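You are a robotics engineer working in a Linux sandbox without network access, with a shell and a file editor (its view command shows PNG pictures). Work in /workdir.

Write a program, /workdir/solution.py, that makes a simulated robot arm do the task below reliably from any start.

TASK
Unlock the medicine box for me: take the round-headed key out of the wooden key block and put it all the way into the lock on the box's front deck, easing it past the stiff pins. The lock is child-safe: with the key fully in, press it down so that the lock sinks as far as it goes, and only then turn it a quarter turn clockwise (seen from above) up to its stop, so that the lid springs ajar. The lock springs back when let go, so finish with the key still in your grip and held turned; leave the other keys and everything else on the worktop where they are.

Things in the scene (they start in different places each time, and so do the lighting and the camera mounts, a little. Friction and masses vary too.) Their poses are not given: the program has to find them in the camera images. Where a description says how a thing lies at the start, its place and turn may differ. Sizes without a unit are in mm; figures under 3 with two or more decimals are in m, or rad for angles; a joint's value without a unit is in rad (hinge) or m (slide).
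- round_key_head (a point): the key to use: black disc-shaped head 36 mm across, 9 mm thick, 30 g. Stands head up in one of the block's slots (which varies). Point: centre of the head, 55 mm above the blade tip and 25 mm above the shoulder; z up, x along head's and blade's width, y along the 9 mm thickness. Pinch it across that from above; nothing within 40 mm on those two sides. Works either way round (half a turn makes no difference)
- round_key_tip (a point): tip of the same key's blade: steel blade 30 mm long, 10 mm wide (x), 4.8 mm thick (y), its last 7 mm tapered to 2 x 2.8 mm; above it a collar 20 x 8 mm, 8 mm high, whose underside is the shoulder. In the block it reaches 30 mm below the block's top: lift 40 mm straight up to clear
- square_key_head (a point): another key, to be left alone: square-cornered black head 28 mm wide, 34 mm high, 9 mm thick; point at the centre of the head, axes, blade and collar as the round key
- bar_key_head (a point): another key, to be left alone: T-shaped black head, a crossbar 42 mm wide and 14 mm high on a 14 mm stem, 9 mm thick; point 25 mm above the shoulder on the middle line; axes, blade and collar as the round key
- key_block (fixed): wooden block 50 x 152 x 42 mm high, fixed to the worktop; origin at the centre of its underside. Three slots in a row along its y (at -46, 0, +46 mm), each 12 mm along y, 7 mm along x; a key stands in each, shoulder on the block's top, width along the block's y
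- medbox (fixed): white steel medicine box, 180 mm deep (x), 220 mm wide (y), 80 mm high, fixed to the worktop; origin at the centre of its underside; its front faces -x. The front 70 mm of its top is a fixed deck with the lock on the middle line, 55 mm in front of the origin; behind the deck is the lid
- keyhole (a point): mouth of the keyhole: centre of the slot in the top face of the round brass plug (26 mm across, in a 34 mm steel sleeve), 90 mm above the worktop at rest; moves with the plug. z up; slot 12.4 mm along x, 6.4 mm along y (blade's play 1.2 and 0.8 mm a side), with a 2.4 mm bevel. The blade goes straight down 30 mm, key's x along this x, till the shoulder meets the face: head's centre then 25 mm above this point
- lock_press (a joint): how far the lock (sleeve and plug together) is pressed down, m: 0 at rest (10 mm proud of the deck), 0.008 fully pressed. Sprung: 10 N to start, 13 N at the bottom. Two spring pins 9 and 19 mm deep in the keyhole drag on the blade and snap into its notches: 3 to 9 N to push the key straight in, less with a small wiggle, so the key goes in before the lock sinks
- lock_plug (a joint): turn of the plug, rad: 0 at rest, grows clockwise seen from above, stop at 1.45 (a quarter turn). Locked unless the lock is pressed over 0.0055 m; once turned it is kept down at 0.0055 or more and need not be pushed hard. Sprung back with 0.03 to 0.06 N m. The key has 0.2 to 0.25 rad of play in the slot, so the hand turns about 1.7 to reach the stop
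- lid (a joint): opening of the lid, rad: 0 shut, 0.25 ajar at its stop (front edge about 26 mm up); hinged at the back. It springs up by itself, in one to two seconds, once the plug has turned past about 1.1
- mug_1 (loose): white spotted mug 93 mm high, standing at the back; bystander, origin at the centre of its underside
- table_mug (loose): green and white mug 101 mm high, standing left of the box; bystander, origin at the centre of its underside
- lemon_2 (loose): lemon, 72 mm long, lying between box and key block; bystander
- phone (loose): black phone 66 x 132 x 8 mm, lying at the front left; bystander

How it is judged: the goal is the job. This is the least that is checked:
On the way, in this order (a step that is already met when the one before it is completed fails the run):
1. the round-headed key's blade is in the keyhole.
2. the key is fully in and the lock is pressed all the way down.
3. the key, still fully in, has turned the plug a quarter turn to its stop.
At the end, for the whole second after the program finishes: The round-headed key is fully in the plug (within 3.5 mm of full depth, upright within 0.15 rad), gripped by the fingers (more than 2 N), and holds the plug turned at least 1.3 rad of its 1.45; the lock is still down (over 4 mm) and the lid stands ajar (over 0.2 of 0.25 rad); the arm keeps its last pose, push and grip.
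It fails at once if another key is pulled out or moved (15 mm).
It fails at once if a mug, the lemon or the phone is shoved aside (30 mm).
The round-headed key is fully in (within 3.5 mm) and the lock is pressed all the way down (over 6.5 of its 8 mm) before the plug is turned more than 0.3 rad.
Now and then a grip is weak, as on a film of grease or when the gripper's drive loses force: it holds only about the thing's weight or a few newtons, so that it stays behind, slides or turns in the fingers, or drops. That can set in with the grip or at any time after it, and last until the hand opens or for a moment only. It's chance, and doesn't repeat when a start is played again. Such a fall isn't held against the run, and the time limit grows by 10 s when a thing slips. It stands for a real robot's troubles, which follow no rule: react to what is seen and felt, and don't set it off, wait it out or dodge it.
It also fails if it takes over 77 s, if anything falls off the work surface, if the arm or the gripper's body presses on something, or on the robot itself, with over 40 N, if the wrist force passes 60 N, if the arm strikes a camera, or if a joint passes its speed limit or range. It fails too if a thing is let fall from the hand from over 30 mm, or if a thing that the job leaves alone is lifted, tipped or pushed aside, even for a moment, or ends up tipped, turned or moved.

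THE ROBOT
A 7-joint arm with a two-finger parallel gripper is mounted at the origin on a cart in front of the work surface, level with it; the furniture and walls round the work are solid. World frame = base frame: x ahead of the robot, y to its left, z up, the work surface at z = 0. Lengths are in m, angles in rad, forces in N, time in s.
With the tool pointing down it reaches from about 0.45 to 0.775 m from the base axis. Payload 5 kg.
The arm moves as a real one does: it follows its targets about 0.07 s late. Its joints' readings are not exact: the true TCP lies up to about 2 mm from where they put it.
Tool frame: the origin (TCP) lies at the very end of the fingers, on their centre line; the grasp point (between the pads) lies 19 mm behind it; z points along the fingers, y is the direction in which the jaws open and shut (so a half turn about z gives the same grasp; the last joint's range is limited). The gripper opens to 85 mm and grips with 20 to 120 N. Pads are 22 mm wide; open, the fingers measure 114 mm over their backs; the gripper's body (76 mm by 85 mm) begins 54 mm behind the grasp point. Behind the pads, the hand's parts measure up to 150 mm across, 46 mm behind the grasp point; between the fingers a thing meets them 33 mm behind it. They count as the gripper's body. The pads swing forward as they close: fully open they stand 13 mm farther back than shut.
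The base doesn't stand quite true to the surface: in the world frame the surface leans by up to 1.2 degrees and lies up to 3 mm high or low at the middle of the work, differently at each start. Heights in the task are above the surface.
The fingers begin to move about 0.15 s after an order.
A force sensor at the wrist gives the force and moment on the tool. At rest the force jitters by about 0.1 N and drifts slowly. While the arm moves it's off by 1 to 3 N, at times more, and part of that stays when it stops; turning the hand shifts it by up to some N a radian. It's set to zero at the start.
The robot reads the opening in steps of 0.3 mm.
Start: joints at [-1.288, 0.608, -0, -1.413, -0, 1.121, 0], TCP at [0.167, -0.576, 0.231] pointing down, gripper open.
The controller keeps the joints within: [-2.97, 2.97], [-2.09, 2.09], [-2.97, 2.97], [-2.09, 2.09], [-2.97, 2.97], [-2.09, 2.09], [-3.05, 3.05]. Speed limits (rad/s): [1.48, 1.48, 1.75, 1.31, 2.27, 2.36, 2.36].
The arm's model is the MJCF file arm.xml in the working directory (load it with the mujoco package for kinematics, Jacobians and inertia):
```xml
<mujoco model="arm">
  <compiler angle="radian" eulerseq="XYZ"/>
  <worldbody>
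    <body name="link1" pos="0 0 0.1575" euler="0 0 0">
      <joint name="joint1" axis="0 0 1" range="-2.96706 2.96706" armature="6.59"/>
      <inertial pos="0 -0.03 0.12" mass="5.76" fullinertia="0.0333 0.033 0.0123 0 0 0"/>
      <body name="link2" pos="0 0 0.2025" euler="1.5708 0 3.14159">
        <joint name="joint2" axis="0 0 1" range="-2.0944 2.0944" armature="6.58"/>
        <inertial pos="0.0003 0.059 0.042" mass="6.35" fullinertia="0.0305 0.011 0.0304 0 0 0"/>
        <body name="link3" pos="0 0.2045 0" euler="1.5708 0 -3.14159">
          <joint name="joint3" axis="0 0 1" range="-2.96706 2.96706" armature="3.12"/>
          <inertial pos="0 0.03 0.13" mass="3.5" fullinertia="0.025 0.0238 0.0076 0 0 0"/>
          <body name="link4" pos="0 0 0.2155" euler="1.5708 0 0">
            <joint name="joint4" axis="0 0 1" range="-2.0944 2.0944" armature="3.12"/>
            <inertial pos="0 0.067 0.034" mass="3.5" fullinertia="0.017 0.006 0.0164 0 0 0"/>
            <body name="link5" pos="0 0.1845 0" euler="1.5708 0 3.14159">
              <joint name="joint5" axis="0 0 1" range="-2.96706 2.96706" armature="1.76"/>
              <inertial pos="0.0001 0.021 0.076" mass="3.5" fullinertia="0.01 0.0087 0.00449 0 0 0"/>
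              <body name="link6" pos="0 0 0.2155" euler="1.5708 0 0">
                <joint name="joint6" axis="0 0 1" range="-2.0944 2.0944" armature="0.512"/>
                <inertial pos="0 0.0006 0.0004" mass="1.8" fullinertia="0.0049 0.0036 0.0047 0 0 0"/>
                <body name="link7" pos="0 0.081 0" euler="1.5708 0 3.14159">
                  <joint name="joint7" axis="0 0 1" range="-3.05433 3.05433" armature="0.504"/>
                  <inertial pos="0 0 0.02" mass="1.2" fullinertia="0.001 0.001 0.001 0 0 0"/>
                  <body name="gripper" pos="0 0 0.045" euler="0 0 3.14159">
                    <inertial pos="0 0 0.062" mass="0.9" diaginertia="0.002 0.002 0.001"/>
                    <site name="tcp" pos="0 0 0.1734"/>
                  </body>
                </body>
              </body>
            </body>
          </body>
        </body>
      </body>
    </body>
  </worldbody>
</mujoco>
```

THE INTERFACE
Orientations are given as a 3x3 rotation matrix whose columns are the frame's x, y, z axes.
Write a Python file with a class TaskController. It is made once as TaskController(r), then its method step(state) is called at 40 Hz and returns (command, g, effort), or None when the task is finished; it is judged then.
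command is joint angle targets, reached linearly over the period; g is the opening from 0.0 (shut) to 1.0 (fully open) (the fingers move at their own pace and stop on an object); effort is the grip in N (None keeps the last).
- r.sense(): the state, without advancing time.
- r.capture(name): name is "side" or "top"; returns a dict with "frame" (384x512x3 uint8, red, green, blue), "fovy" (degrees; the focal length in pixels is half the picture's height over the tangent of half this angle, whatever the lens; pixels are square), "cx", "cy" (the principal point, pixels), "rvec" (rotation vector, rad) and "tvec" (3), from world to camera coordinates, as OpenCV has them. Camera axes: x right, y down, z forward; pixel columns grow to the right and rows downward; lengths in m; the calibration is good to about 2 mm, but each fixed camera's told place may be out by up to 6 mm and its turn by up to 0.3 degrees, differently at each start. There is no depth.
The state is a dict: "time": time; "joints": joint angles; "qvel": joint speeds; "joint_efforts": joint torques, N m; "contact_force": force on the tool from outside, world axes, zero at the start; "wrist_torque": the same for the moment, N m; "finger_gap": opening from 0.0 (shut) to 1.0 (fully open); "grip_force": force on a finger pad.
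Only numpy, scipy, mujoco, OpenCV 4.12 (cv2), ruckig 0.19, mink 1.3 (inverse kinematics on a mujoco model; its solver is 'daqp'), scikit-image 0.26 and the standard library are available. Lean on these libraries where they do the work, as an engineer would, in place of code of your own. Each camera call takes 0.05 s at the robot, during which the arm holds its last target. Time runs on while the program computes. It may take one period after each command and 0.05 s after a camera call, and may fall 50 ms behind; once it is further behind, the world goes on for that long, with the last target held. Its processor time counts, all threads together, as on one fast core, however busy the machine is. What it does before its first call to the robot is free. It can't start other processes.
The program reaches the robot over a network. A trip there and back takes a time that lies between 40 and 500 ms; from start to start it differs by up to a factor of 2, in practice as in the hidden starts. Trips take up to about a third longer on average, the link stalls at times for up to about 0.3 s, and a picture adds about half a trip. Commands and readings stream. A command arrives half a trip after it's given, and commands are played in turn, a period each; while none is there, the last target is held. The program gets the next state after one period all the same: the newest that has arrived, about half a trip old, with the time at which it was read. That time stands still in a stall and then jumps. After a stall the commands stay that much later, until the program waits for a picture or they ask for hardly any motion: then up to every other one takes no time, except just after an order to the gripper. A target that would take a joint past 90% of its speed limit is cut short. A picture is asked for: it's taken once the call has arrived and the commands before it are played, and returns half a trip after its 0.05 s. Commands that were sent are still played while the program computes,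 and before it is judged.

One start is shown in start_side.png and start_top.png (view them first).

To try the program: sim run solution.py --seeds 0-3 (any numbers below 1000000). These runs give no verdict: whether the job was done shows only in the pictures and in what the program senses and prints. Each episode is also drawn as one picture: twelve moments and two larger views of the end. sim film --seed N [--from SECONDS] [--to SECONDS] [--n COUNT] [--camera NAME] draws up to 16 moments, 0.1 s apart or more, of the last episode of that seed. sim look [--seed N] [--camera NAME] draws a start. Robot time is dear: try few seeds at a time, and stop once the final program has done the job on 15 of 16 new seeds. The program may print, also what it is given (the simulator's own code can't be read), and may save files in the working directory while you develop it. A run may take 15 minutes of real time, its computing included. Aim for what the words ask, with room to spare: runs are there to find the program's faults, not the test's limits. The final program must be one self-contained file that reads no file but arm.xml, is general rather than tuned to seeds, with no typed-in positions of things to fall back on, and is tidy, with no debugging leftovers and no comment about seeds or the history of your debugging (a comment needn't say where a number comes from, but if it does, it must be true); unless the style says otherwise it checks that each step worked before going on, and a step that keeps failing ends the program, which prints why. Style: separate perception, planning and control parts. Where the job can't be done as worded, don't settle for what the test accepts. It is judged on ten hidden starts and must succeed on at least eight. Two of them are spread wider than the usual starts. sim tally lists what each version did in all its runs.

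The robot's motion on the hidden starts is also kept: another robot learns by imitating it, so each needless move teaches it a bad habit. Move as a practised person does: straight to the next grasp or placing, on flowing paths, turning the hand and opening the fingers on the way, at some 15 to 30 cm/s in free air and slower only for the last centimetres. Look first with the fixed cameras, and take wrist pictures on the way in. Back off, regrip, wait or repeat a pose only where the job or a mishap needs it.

```bash
cd /workdir; ls -la; cat arm.xml | head -5; sim --help; nproc
```

View /workdir/start_side.png

View /workdir/start_top.png

```text
total 536
drwxr-xr-x  3 agent agent   4096 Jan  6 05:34 .
drwxr-xr-x 23 root  root    4096 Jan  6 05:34 ..
-rw-r--r--  1 agent agent   2247 Jan  1  1970 arm.xml
drwxr-xr-x  2 agent agent   4096 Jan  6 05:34 pics
-rw-r--r--  1 agent agent 331211 Jan  1  1970 start_side.png
-rw-r--r--  1 agent agent 198122 Jan  1  1970 start_top.png
<mujoco model="arm">
  <compiler angle="radian" eulerseq="XYZ"/>
  <worldbody>
    <body name="link1" pos="0 0 0.1575" euler="0 0 0">
      <joint name="joint1" axis="0 0 1" range="-2.96706 2.96706" armature="6.59"/>
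usage: sim [-h] {run,look,film,tally} ...

positional arguments:
  {run,look,film,tally}

options:
  -h, --help            show this help message and exit
4
```

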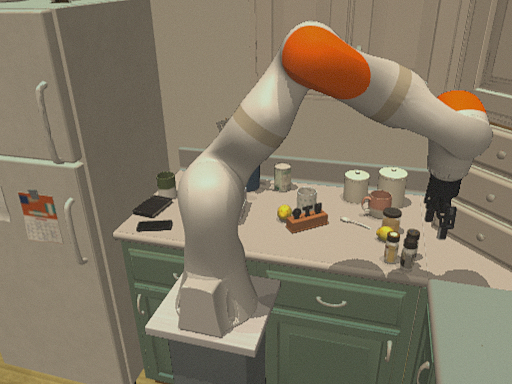

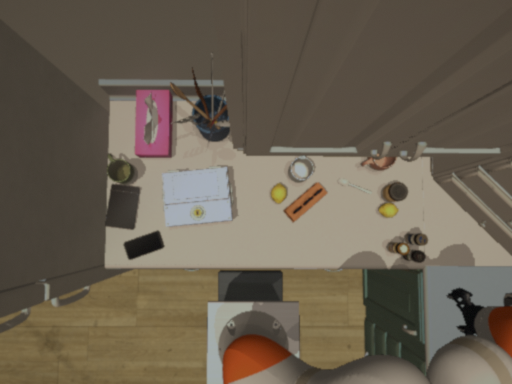

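```bash
cd /workdir; for c in run look film tally; do sim $c --help; done; ls pics; python -c "import sys;print(sys.version)"; pip list 2>/dev/null
```

```bash
cd /workdir; python -c "
import cv2
a=cv2.imread('start_side.png');b=cv2.imread('start_top.png');print(a.shape,b.shape)
A=cv2.resize(a[180:250,265:345],None,fx=10,fy=10,interpolation=cv2.INTER_CUBIC)
B=cv2.resize(b[160:230,265:345],None,fx=10,fy=10,interpolation=cv2.INTER_CUBIC)
C=cv2.resize(b[160:230,155:235],None,fx=10,fy=10,interpolation=cv2.INTER_CUBIC)
import numpy as np
cv2.imwrite('/tmp/z.png',np.vstack([np.hstack([A,B]),np.hstack([C,C*0])]))"
```

View /tmp/z.png

```text
usage: sim run [-h] [--seeds SEEDS] [--film] program

positional arguments:
  program

options:
  -h, --help     show this help message and exit
  --seeds SEEDS
  --film
usage: sim look [-h] [--seed SEED] [--camera CAMERA]

options:
  -h, --help       show this help message and exit
  --seed SEED
  --camera CAMERA
usage: sim film [-h] [--seed SEED] [--from START] [--to STOP] [--n N]
                [--camera CAMERA]

options:
  -h, --help       show this help message and exit
  --seed SEED
  --from START
  --to STOP
  --n N
  --camera CAMERA
usage: sim tally [-h] [program]

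positional arguments:
  program

options:
  -h, --help  show this help message and exit
3.13.15 (main, Aug  5 2026, 12:25:43) [GCC 15.3.0]
```

```text
(384, 512, 3) (384, 512, 3)
```

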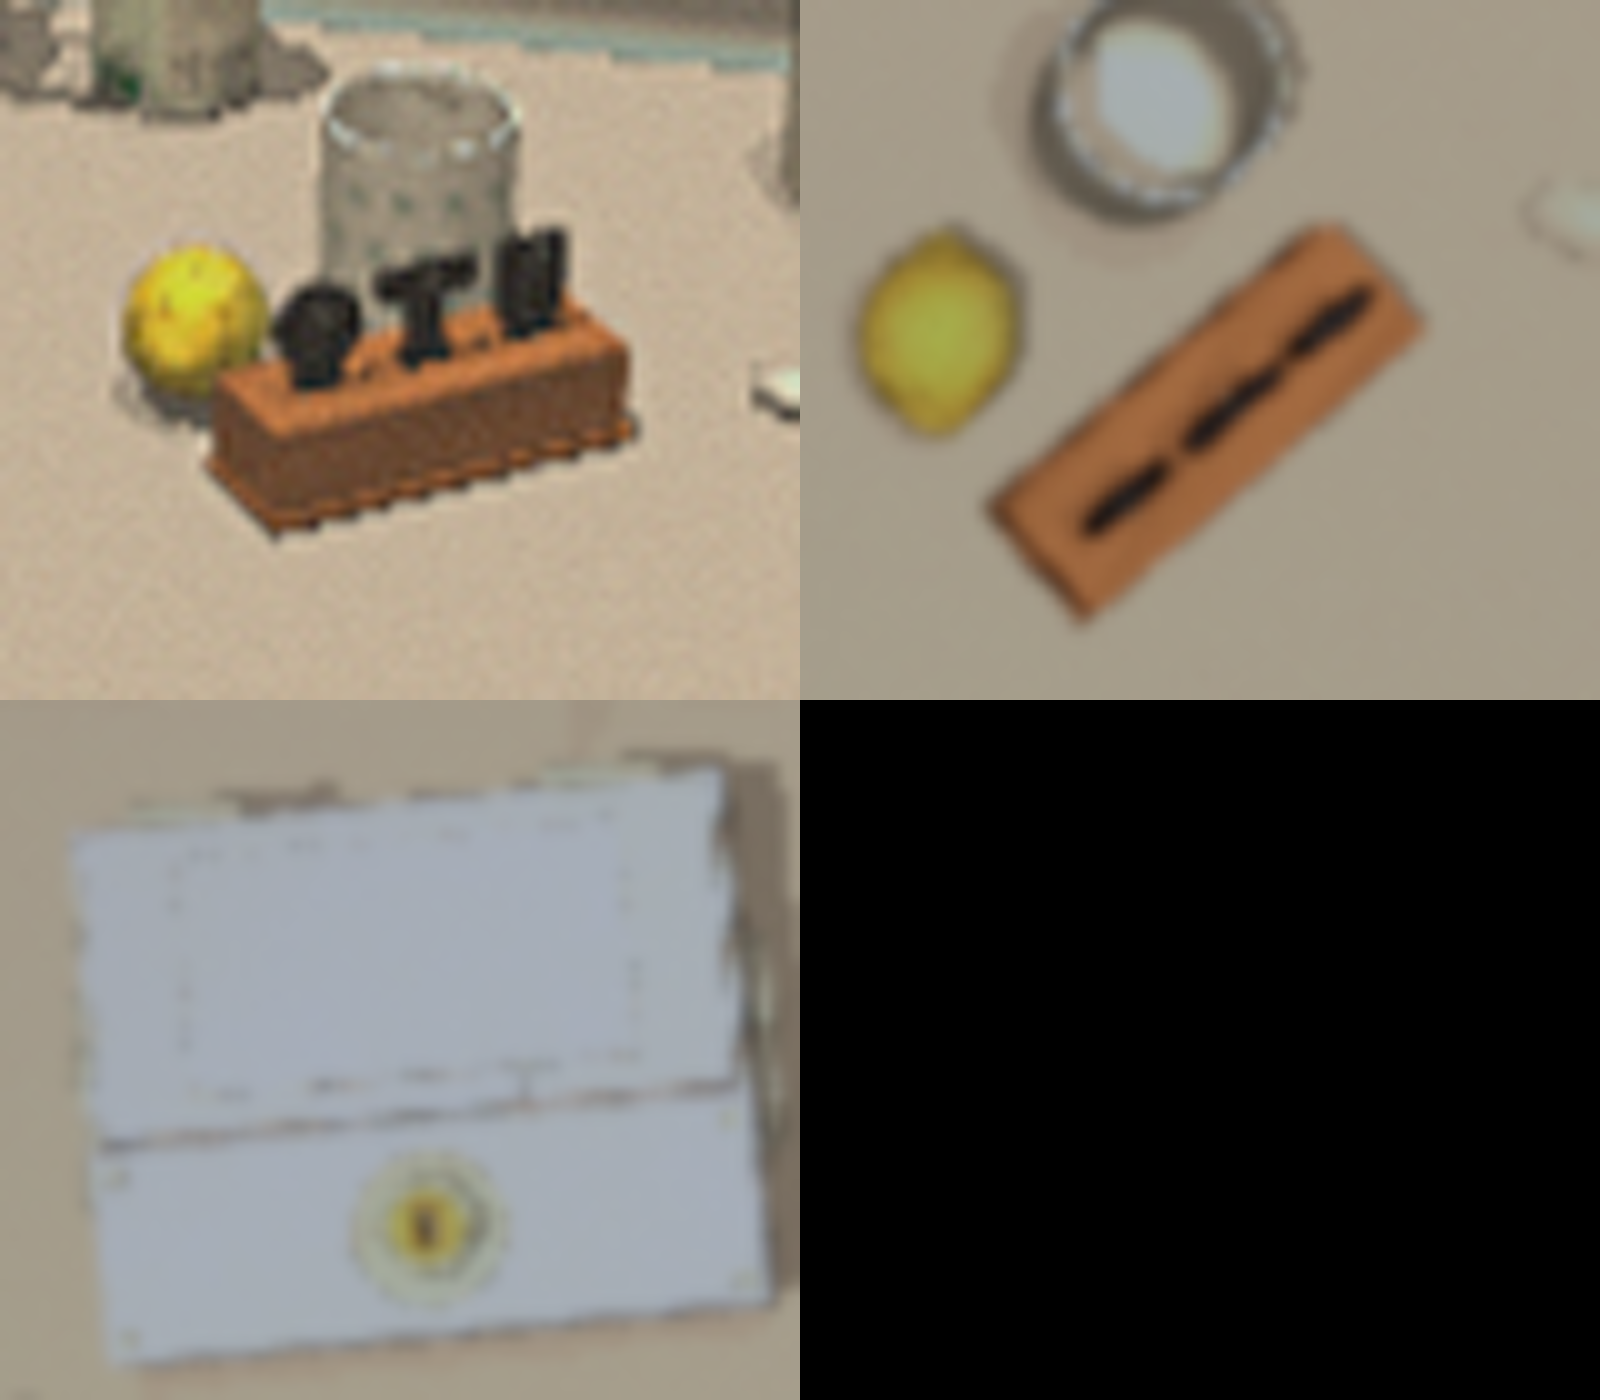

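```bash
cd /workdir; mkdir -p dev data; cat > dev/grab.py <<'E'
import pickle, time, numpy as np, os
class TaskController:
    def __init__(s, r):
        s.r=r
        st=r.sense(); print({k:np.round(v,4) for k,v in st.items()})
        d={}
        for n in ("top","side"):
            d[n]=[]
            for i in range(2):
                d[n].append(r.capture(n)); print(n, r.sense()['time'])
            print({k:v for k,v in d[n][0].items() if k!='frame'})
        d['st']=st
        k=int(abs(d['top'][0]['tvec'][0])*1e7)
        pickle.dump(d,open(f'data/g_{k}.pkl','wb')); print('saved',k)
    def step(s, st):
        return None
E
time sim run dev/grab.py --seeds 0-3; ls data pics; sim look --seed 1
```

```text
seed 0: ran (2.32 s)
  peaks (forces smoothed over 0.04 s; joint_speed as a share of its limit): {'wrist_N': 0.03, 'joint_speed': 0.0}
  printed:
    {'time': np.float64(0.0), 'joints': array([-1.288 ,  0.6078,  0.    , -1.4132, -0.    ,  1.1205,  0.    ]), 'qvel': array([-0.001 , -0.0003, -0.0007,  0.0002,  0.0003,  0.0022,  0.0001]), 'joint_efforts': array([-1.44000e-01, -5.77051e+01, -5.85500e-01,  2.40424e+01,
           -6.57300e-01, -2.58000e-02,  5.90000e-03]), 'contact_force': array([0., 0., 0.]), 'wrist_torque': array([-0.0035, -0.0023, -0.0053]), 'grip_force': np.float64(0.0), 'finger_gap': np.float64(1.0012)}
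    top 0.1917
    top 0.4417
    {'fovy': 51.48076402467673, 'cx': 249.45317091784437, 'cy': 196.57772455729935, 'rvec': array([ 2.17788886, -2.17290329,  0.07797122]), 'tvec': array([0.04190475, 0.54221655, 1.35489045])}
    side 0.6833
    side 0.95
    {'fovy': 47.033508985703165, 'cx': 251.72793289627643, 'cy': 193.93597567056295, 'rvec': array([ 1.67030844, -1.30929805,  0.77774817]), 'tvec': array([-0.1182626 ,  0.29861074,  1.32350565])}
    saved 419047
seed 1: ran (2.33 s)
  peaks (forces smoothed over 0.04 s; joint_speed as a share of its limit): {'wrist_N': 0.03, 'joint_speed': 0.0}
  printed:
    {'time': np.float64(0.0), 'joints': array([-1.288 ,  0.6078,  0.    , -1.4132,  0.    ,  1.1206, -0.    ]), 'qvel': array([-0.0007, -0.0003,  0.001 ,  0.0004,  0.0007,  0.0008,  0.0004]), 'joint_efforts': array([ 9.60500e-01, -5.79460e+01, -5.96000e-02,  2.39444e+01,
           -6.01800e-01, -3.20000e-03,  5.80000e-03]), 'contact_force': array([0., 0., 0.]), 'wrist_torque': array([ 0.0052, -0.012 ,  0.0035]), 'grip_force': np.float64(0.0), 'finger_gap': np.float64(1.0012)}
    top 0.175
    top 0.4417
    {'fovy': 51.48076402467673, 'cx': 249.45317091784437, 'cy': 196.57772455729935, 'rvec': array([ 2.18349329, -2.22548303,  0.05260297]), 'tvec': array([0.03532314, 0.50779727, 1.36955607])}
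    side 0.6833
    side 0.9583
    {'fovy': 47.033508985703165, 'cx': 251.72793289627643, 'cy': 193.93597567056295, 'rvec': array([ 1.71458826, -1.32884748,  0.77462589]), 'tvec': array([-0.12949528,  0.3007385 ,  1.32678051])}
    saved 353231
seed 2: ran (1.97 s)
  peaks (forces smoothed over 0.04 s; joint_speed as a share of its limit): {'wrist_N': 0.02, 'joint_speed': 0.0}
  printed:
    {'time': np.float64(0.0), 'joints': array([-1.288 ,  0.6078,  0.    , -1.4132, -0.    ,  1.1206,  0.    ]), 'qvel': array([ 0.0007,  0.0002,  0.0007, -0.0011,  0.0007,  0.0003,  0.0001]), 'joint_efforts': array([-4.05000e-01, -5.76465e+01, -7.14000e-01,  2.40636e+01,
           -6.66600e-01, -2.98000e-02, -1.10000e-03]), 'contact_force': array([0., 0., 0.]), 'wrist_torque': array([ 0.0013,  0.0069, -0.0037]), 'grip_force': np.float64(0.0), 'finger_gap': np.float64(1.0012)}
    top 0.125
    top 0.2917
    {'fovy': 51.48076402467673, 'cx': 249.45317091784437, 'cy': 196.57772455729935, 'rvec': array([ 2.13800483, -2.20342125,  0.06957838]), 'tvec': array([0.04667624, 0.52471475, 1.37630607])}
    side 0.4667
    side 0.6333
    {'fovy': 47.033508985703165, 'cx': 251.72793289627643, 'cy': 193.93597567056295, 'rvec': array([ 1.67200304, -1.28831091,  0.76836933]), 'tvec': array([-0.10364935,  0.32324784,  1.31065909])}
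    saved 466762
seed 3: ran (2.21 s)
  peaks (forces smoothed over 0.04 s; joint_speed as a share of its limit): {'wrist_N': 0.03, 'joint_speed': 0.0}
  printed:
    {'time': np.float64(0.0), 'joints': array([-1.288 ,  0.6078, -0.    , -1.4132,  0.    ,  1.1206,  0.    ]), 'qvel': array([ 0.    ,  0.0005, -0.0003, -0.0003,  0.    , -0.0001, -0.0002]), 'joint_efforts': array([-1.17730e+00, -5.80726e+01, -1.09440e+00,  2.38778e+01,
           -6.97000e-01,  8.30000e-03,  7.20000e-03]), 'contact_force': array([0., 0., 0.]), 'wrist_torque': array([-0.0035, -0.0048, -0.0074]), 'grip_force': np.float64(0.0), 'finger_gap': np.float64(1.0012)}
    top 0.1667
    top 0.4
    {'fovy': 51.48076402467673, 'cx': 249.45317091784437, 'cy': 196.57772455729935, 'rvec': array([ 2.16011714, -2.18788559,  0.08231385]), 'tvec': array([0.03677169, 0.52018424, 1.36737788])}
    side 0.625
    side 0.85
    {'fovy': 47.033508985703165, 'cx': 251.72793289627643, 'cy': 193.93597567056295, 'rvec': array([ 1.71586737, -1.24570373,  0.81997305]), 'tvec': array([-0.1246499 ,  0.28172225,  1.327395  ])}
    saved 367716
4 run
data:
g_353231.pkl
g_367716.pkl
g_419047.pkl
g_466762.pkl

pics:
picture: /workdir/pics/look_1.png

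real	0m9.066s
user	0m0.022s
sys	0m0.011s
```

```bash
cd /workdir; python -c "
import cv2,pickle,numpy as np,glob
rows=[]
for k in [419047,353231,466762,367716]:
    d=pickle.load(open(f'data/g_{k}.pkl','rb'))
    rows.append(np.hstack([d['top'][0]['frame'],d['side'][0]['frame']])[:,:,::-1])
    for n in ('top','side'):
        c=d[n][0];R=cv2.Rodrigues(c['rvec'])[0];print(n,-R.T@c['tvec'], np.std(d[n][0]['frame'].astype(float)-d[n][1]['frame'])/1.414)
cv2.imwrite('/tmp/z.png',np.vstack([np.hstack(rows[:2]),np.hstack(rows[2:])]))"
```

View /tmp/z.png

View /workdir/pics/look_1.png

```text
top [0.43047499 0.02991294 1.39473274] 0.5103894686506639
side [-0.9818245  -0.41116988  0.84957731] 2.368349464994876
top [0.45275515 0.03626805 1.38869976] 0.5256902798878288
side [-0.94983957 -0.39572687  0.8993132 ] 2.3282697175154436
top [0.41105802 0.00757756 1.41516661] 0.5232444838181257
side [-0.96249589 -0.41373023  0.8576063 ] 2.274647401718451
top [0.40331627 0.01868404 1.406646  ] 0.5177854052775791
side [-0.9993453  -0.40909284  0.83116456] 2.4311379282469567
```

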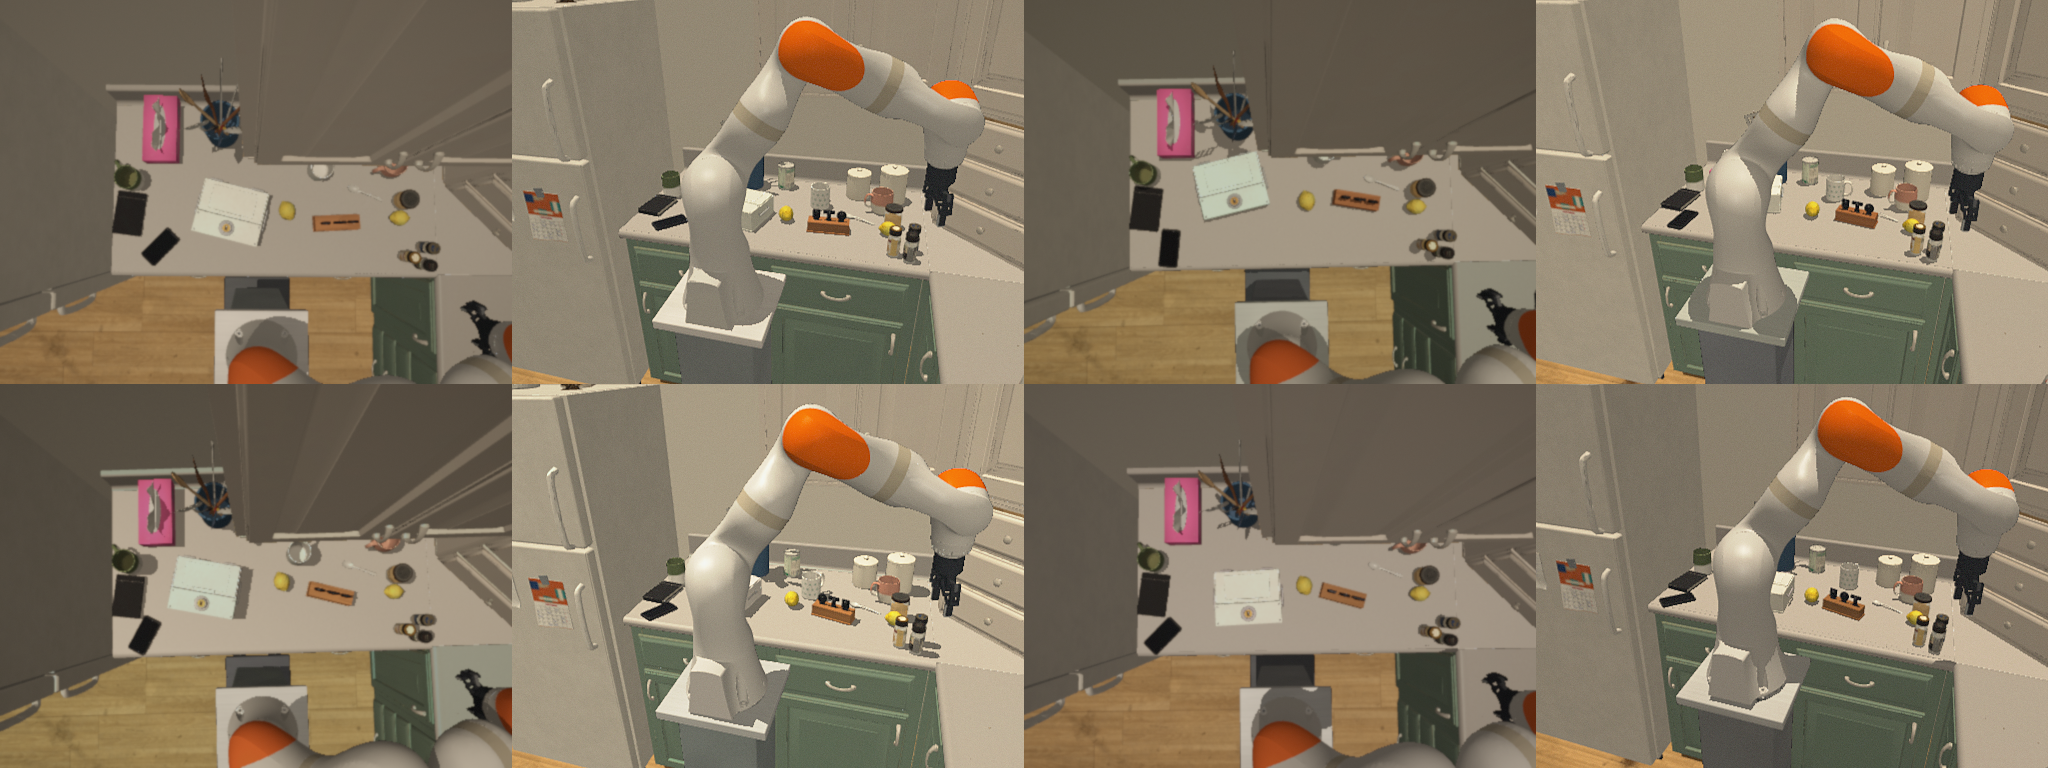

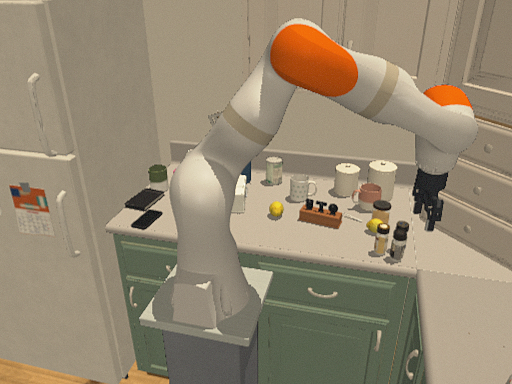

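```bash
cd /workdir; cat > dev/common.py <<'E'
import cv2,pickle,numpy as np,glob
class Cam:
    def __init__(s,c):
        s.img=c['frame'];s.f=192/np.tan(np.radians(c['fovy'])/2);s.c=np.array([c['cx'],c['cy']]);s.R=cv2.Rodrigues(c['rvec'])[0];s.t=c['tvec'];s.o=-s.R.T@s.t
    def proj(s,p):
        q=np.asarray(p)@s.R.T+s.t;return q[...,:2]/q[...,2:]*s.f+s.c
    def back(s,uv,z):
        uv=np.asarray(uv,float);d=np.concatenate([(uv-s.c)/s.f,np.ones(uv.shape[:-1]+(1,))],-1)@s.R
        return s.o+d*((z-s.o[2])/d[...,2:])
    def ortho(s,x0,x1,y0,y1,z,res):
        X,Y=np.meshgrid(np.arange(x1,x0,-res),np.arange(y1,y0,-res),indexing='ij')
        uv=s.proj(np.stack([X,Y,X*0+z],-1)).astype(np.float32)
        return cv2.remap(s.img,uv[...,0],uv[...,1],cv2.INTER_CUBIC)
E
python -c "
import sys;sys.path.insert(0,'dev')
from common import *
rows=[]
for k in [419047,353231,466762,367716]:
    d=pickle.load(open(f'data/g_{k}.pkl','rb'))
    r=[]
    for n in ('top','side'):
        o=Cam(d[n][0]).ortho(-.2,.4,-.25,.25,0,.001).copy()
        for v in (50,150,250,350,450): o[::6,v]=(255,0,0)
        for v in (100,200,300,400,500): o[v,::6]=(255,0,0)
        r.append(o)
    rows.append(np.vstack(r))
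cv2.imwrite('/tmp/z.png',np.hstack(rows)[:,:,::-1])"
```

View /tmp/z.png

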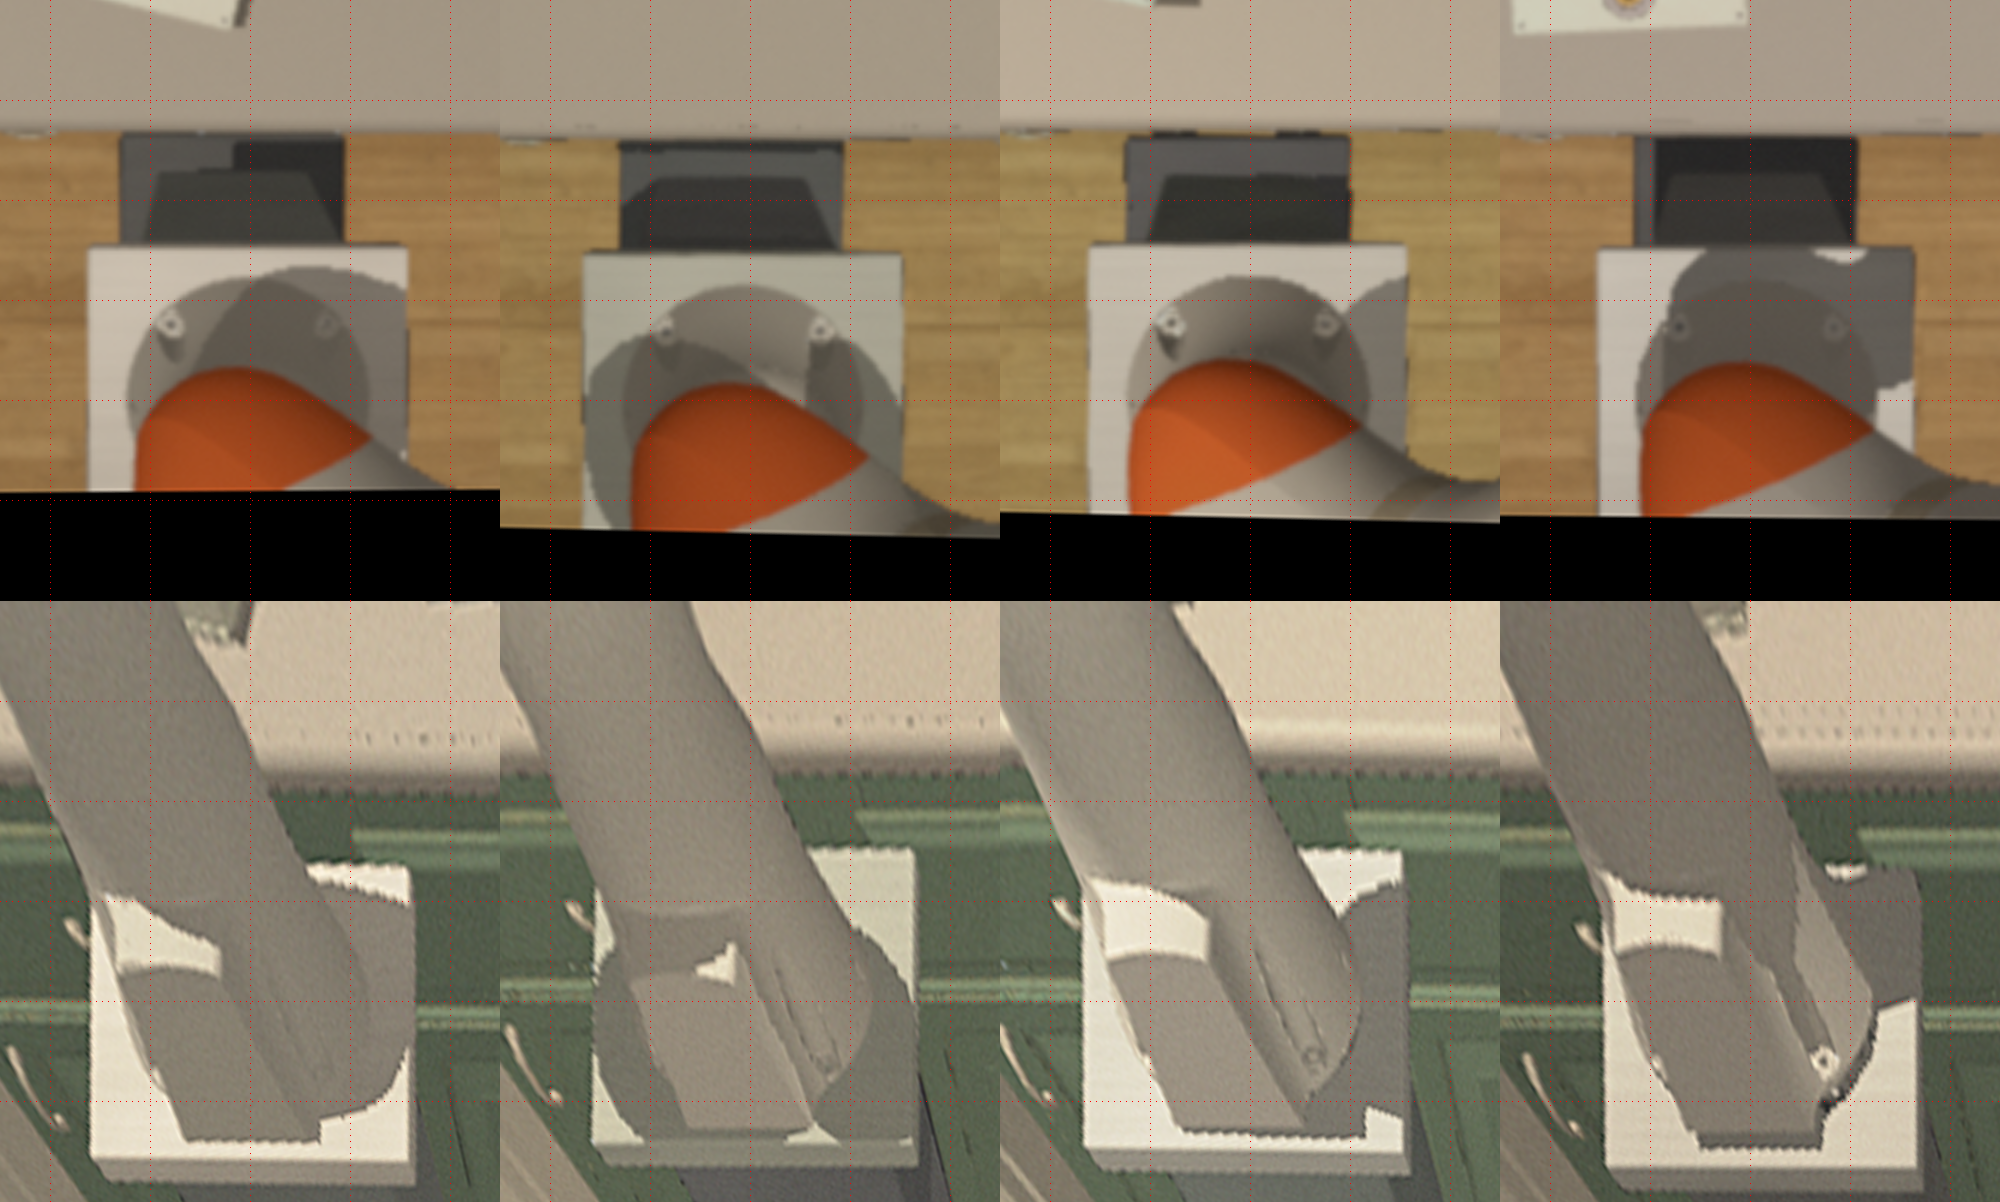

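```bash
cd /workdir; cat > dev/grab.py <<'E'
import pickle, time, numpy as np, os
class TaskController:
    def __init__(s, r):
        d={n:[r.capture(n)] for n in ("top","side")}
        k=int(abs(d['top'][0]['tvec'][0])*1e7)
        pickle.dump(d,open(f'data/g_{k}.pkl','wb')); print('saved',k, r.sense()['time'])
    def step(s, st):
        return None
E
sim run dev/grab.py --seeds 4-19 | grep -E "seed|saved" | paste - - | tee dev/seedmap.txt
python -c "
import sys;sys.path.insert(0,'dev')
from common import *
T=[];S=[]
for f in sorted(glob.glob('data/g_*.pkl')):
    d=pickle.load(open(f,'rb'))
    T.append(Cam(d['top'][0]).ortho(.28,.78,-.5,.5,0.04,.002))
cv2.imwrite('/tmp/z.png',np.vstack([np.hstack(T[i:i+4]) for i in range(0,20,4)])[:,:,::-1])"
```

View /tmp/z.png

```text
seed 4: ran (1.63 s)	    saved 388334 0.2917
seed 5: ran (1.72 s)	    saved 380654 0.3667
seed 6: ran (1.69 s)	    saved 84623 0.3417
seed 7: ran (1.75 s)	    saved 139740 0.3917
seed 8: ran (1.65 s)	    saved 345523 0.3083
seed 9: ran (1.63 s)	    saved 420582 0.2833
seed 10: ran (1.63 s)	    saved 247696 0.3
seed 11: ran (1.74 s)	    saved 274014 0.375
seed 12: ran (1.69 s)	    saved 121596 0.3417
seed 13: ran (1.73 s)	    saved 491105 0.375
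seed 14: ran (1.65 s)	    saved 479386 0.3083
seed 15: ran (1.71 s)	    saved 419326 0.3583
seed 16: ran (1.79 s)	    saved 327304 0.425
seed 17: ran (1.71 s)	    saved 451704 0.3583
seed 18: ran (1.65 s)	    saved 494665 0.3083
seed 19: ran (1.77 s)	    saved 405384 0.4333
```

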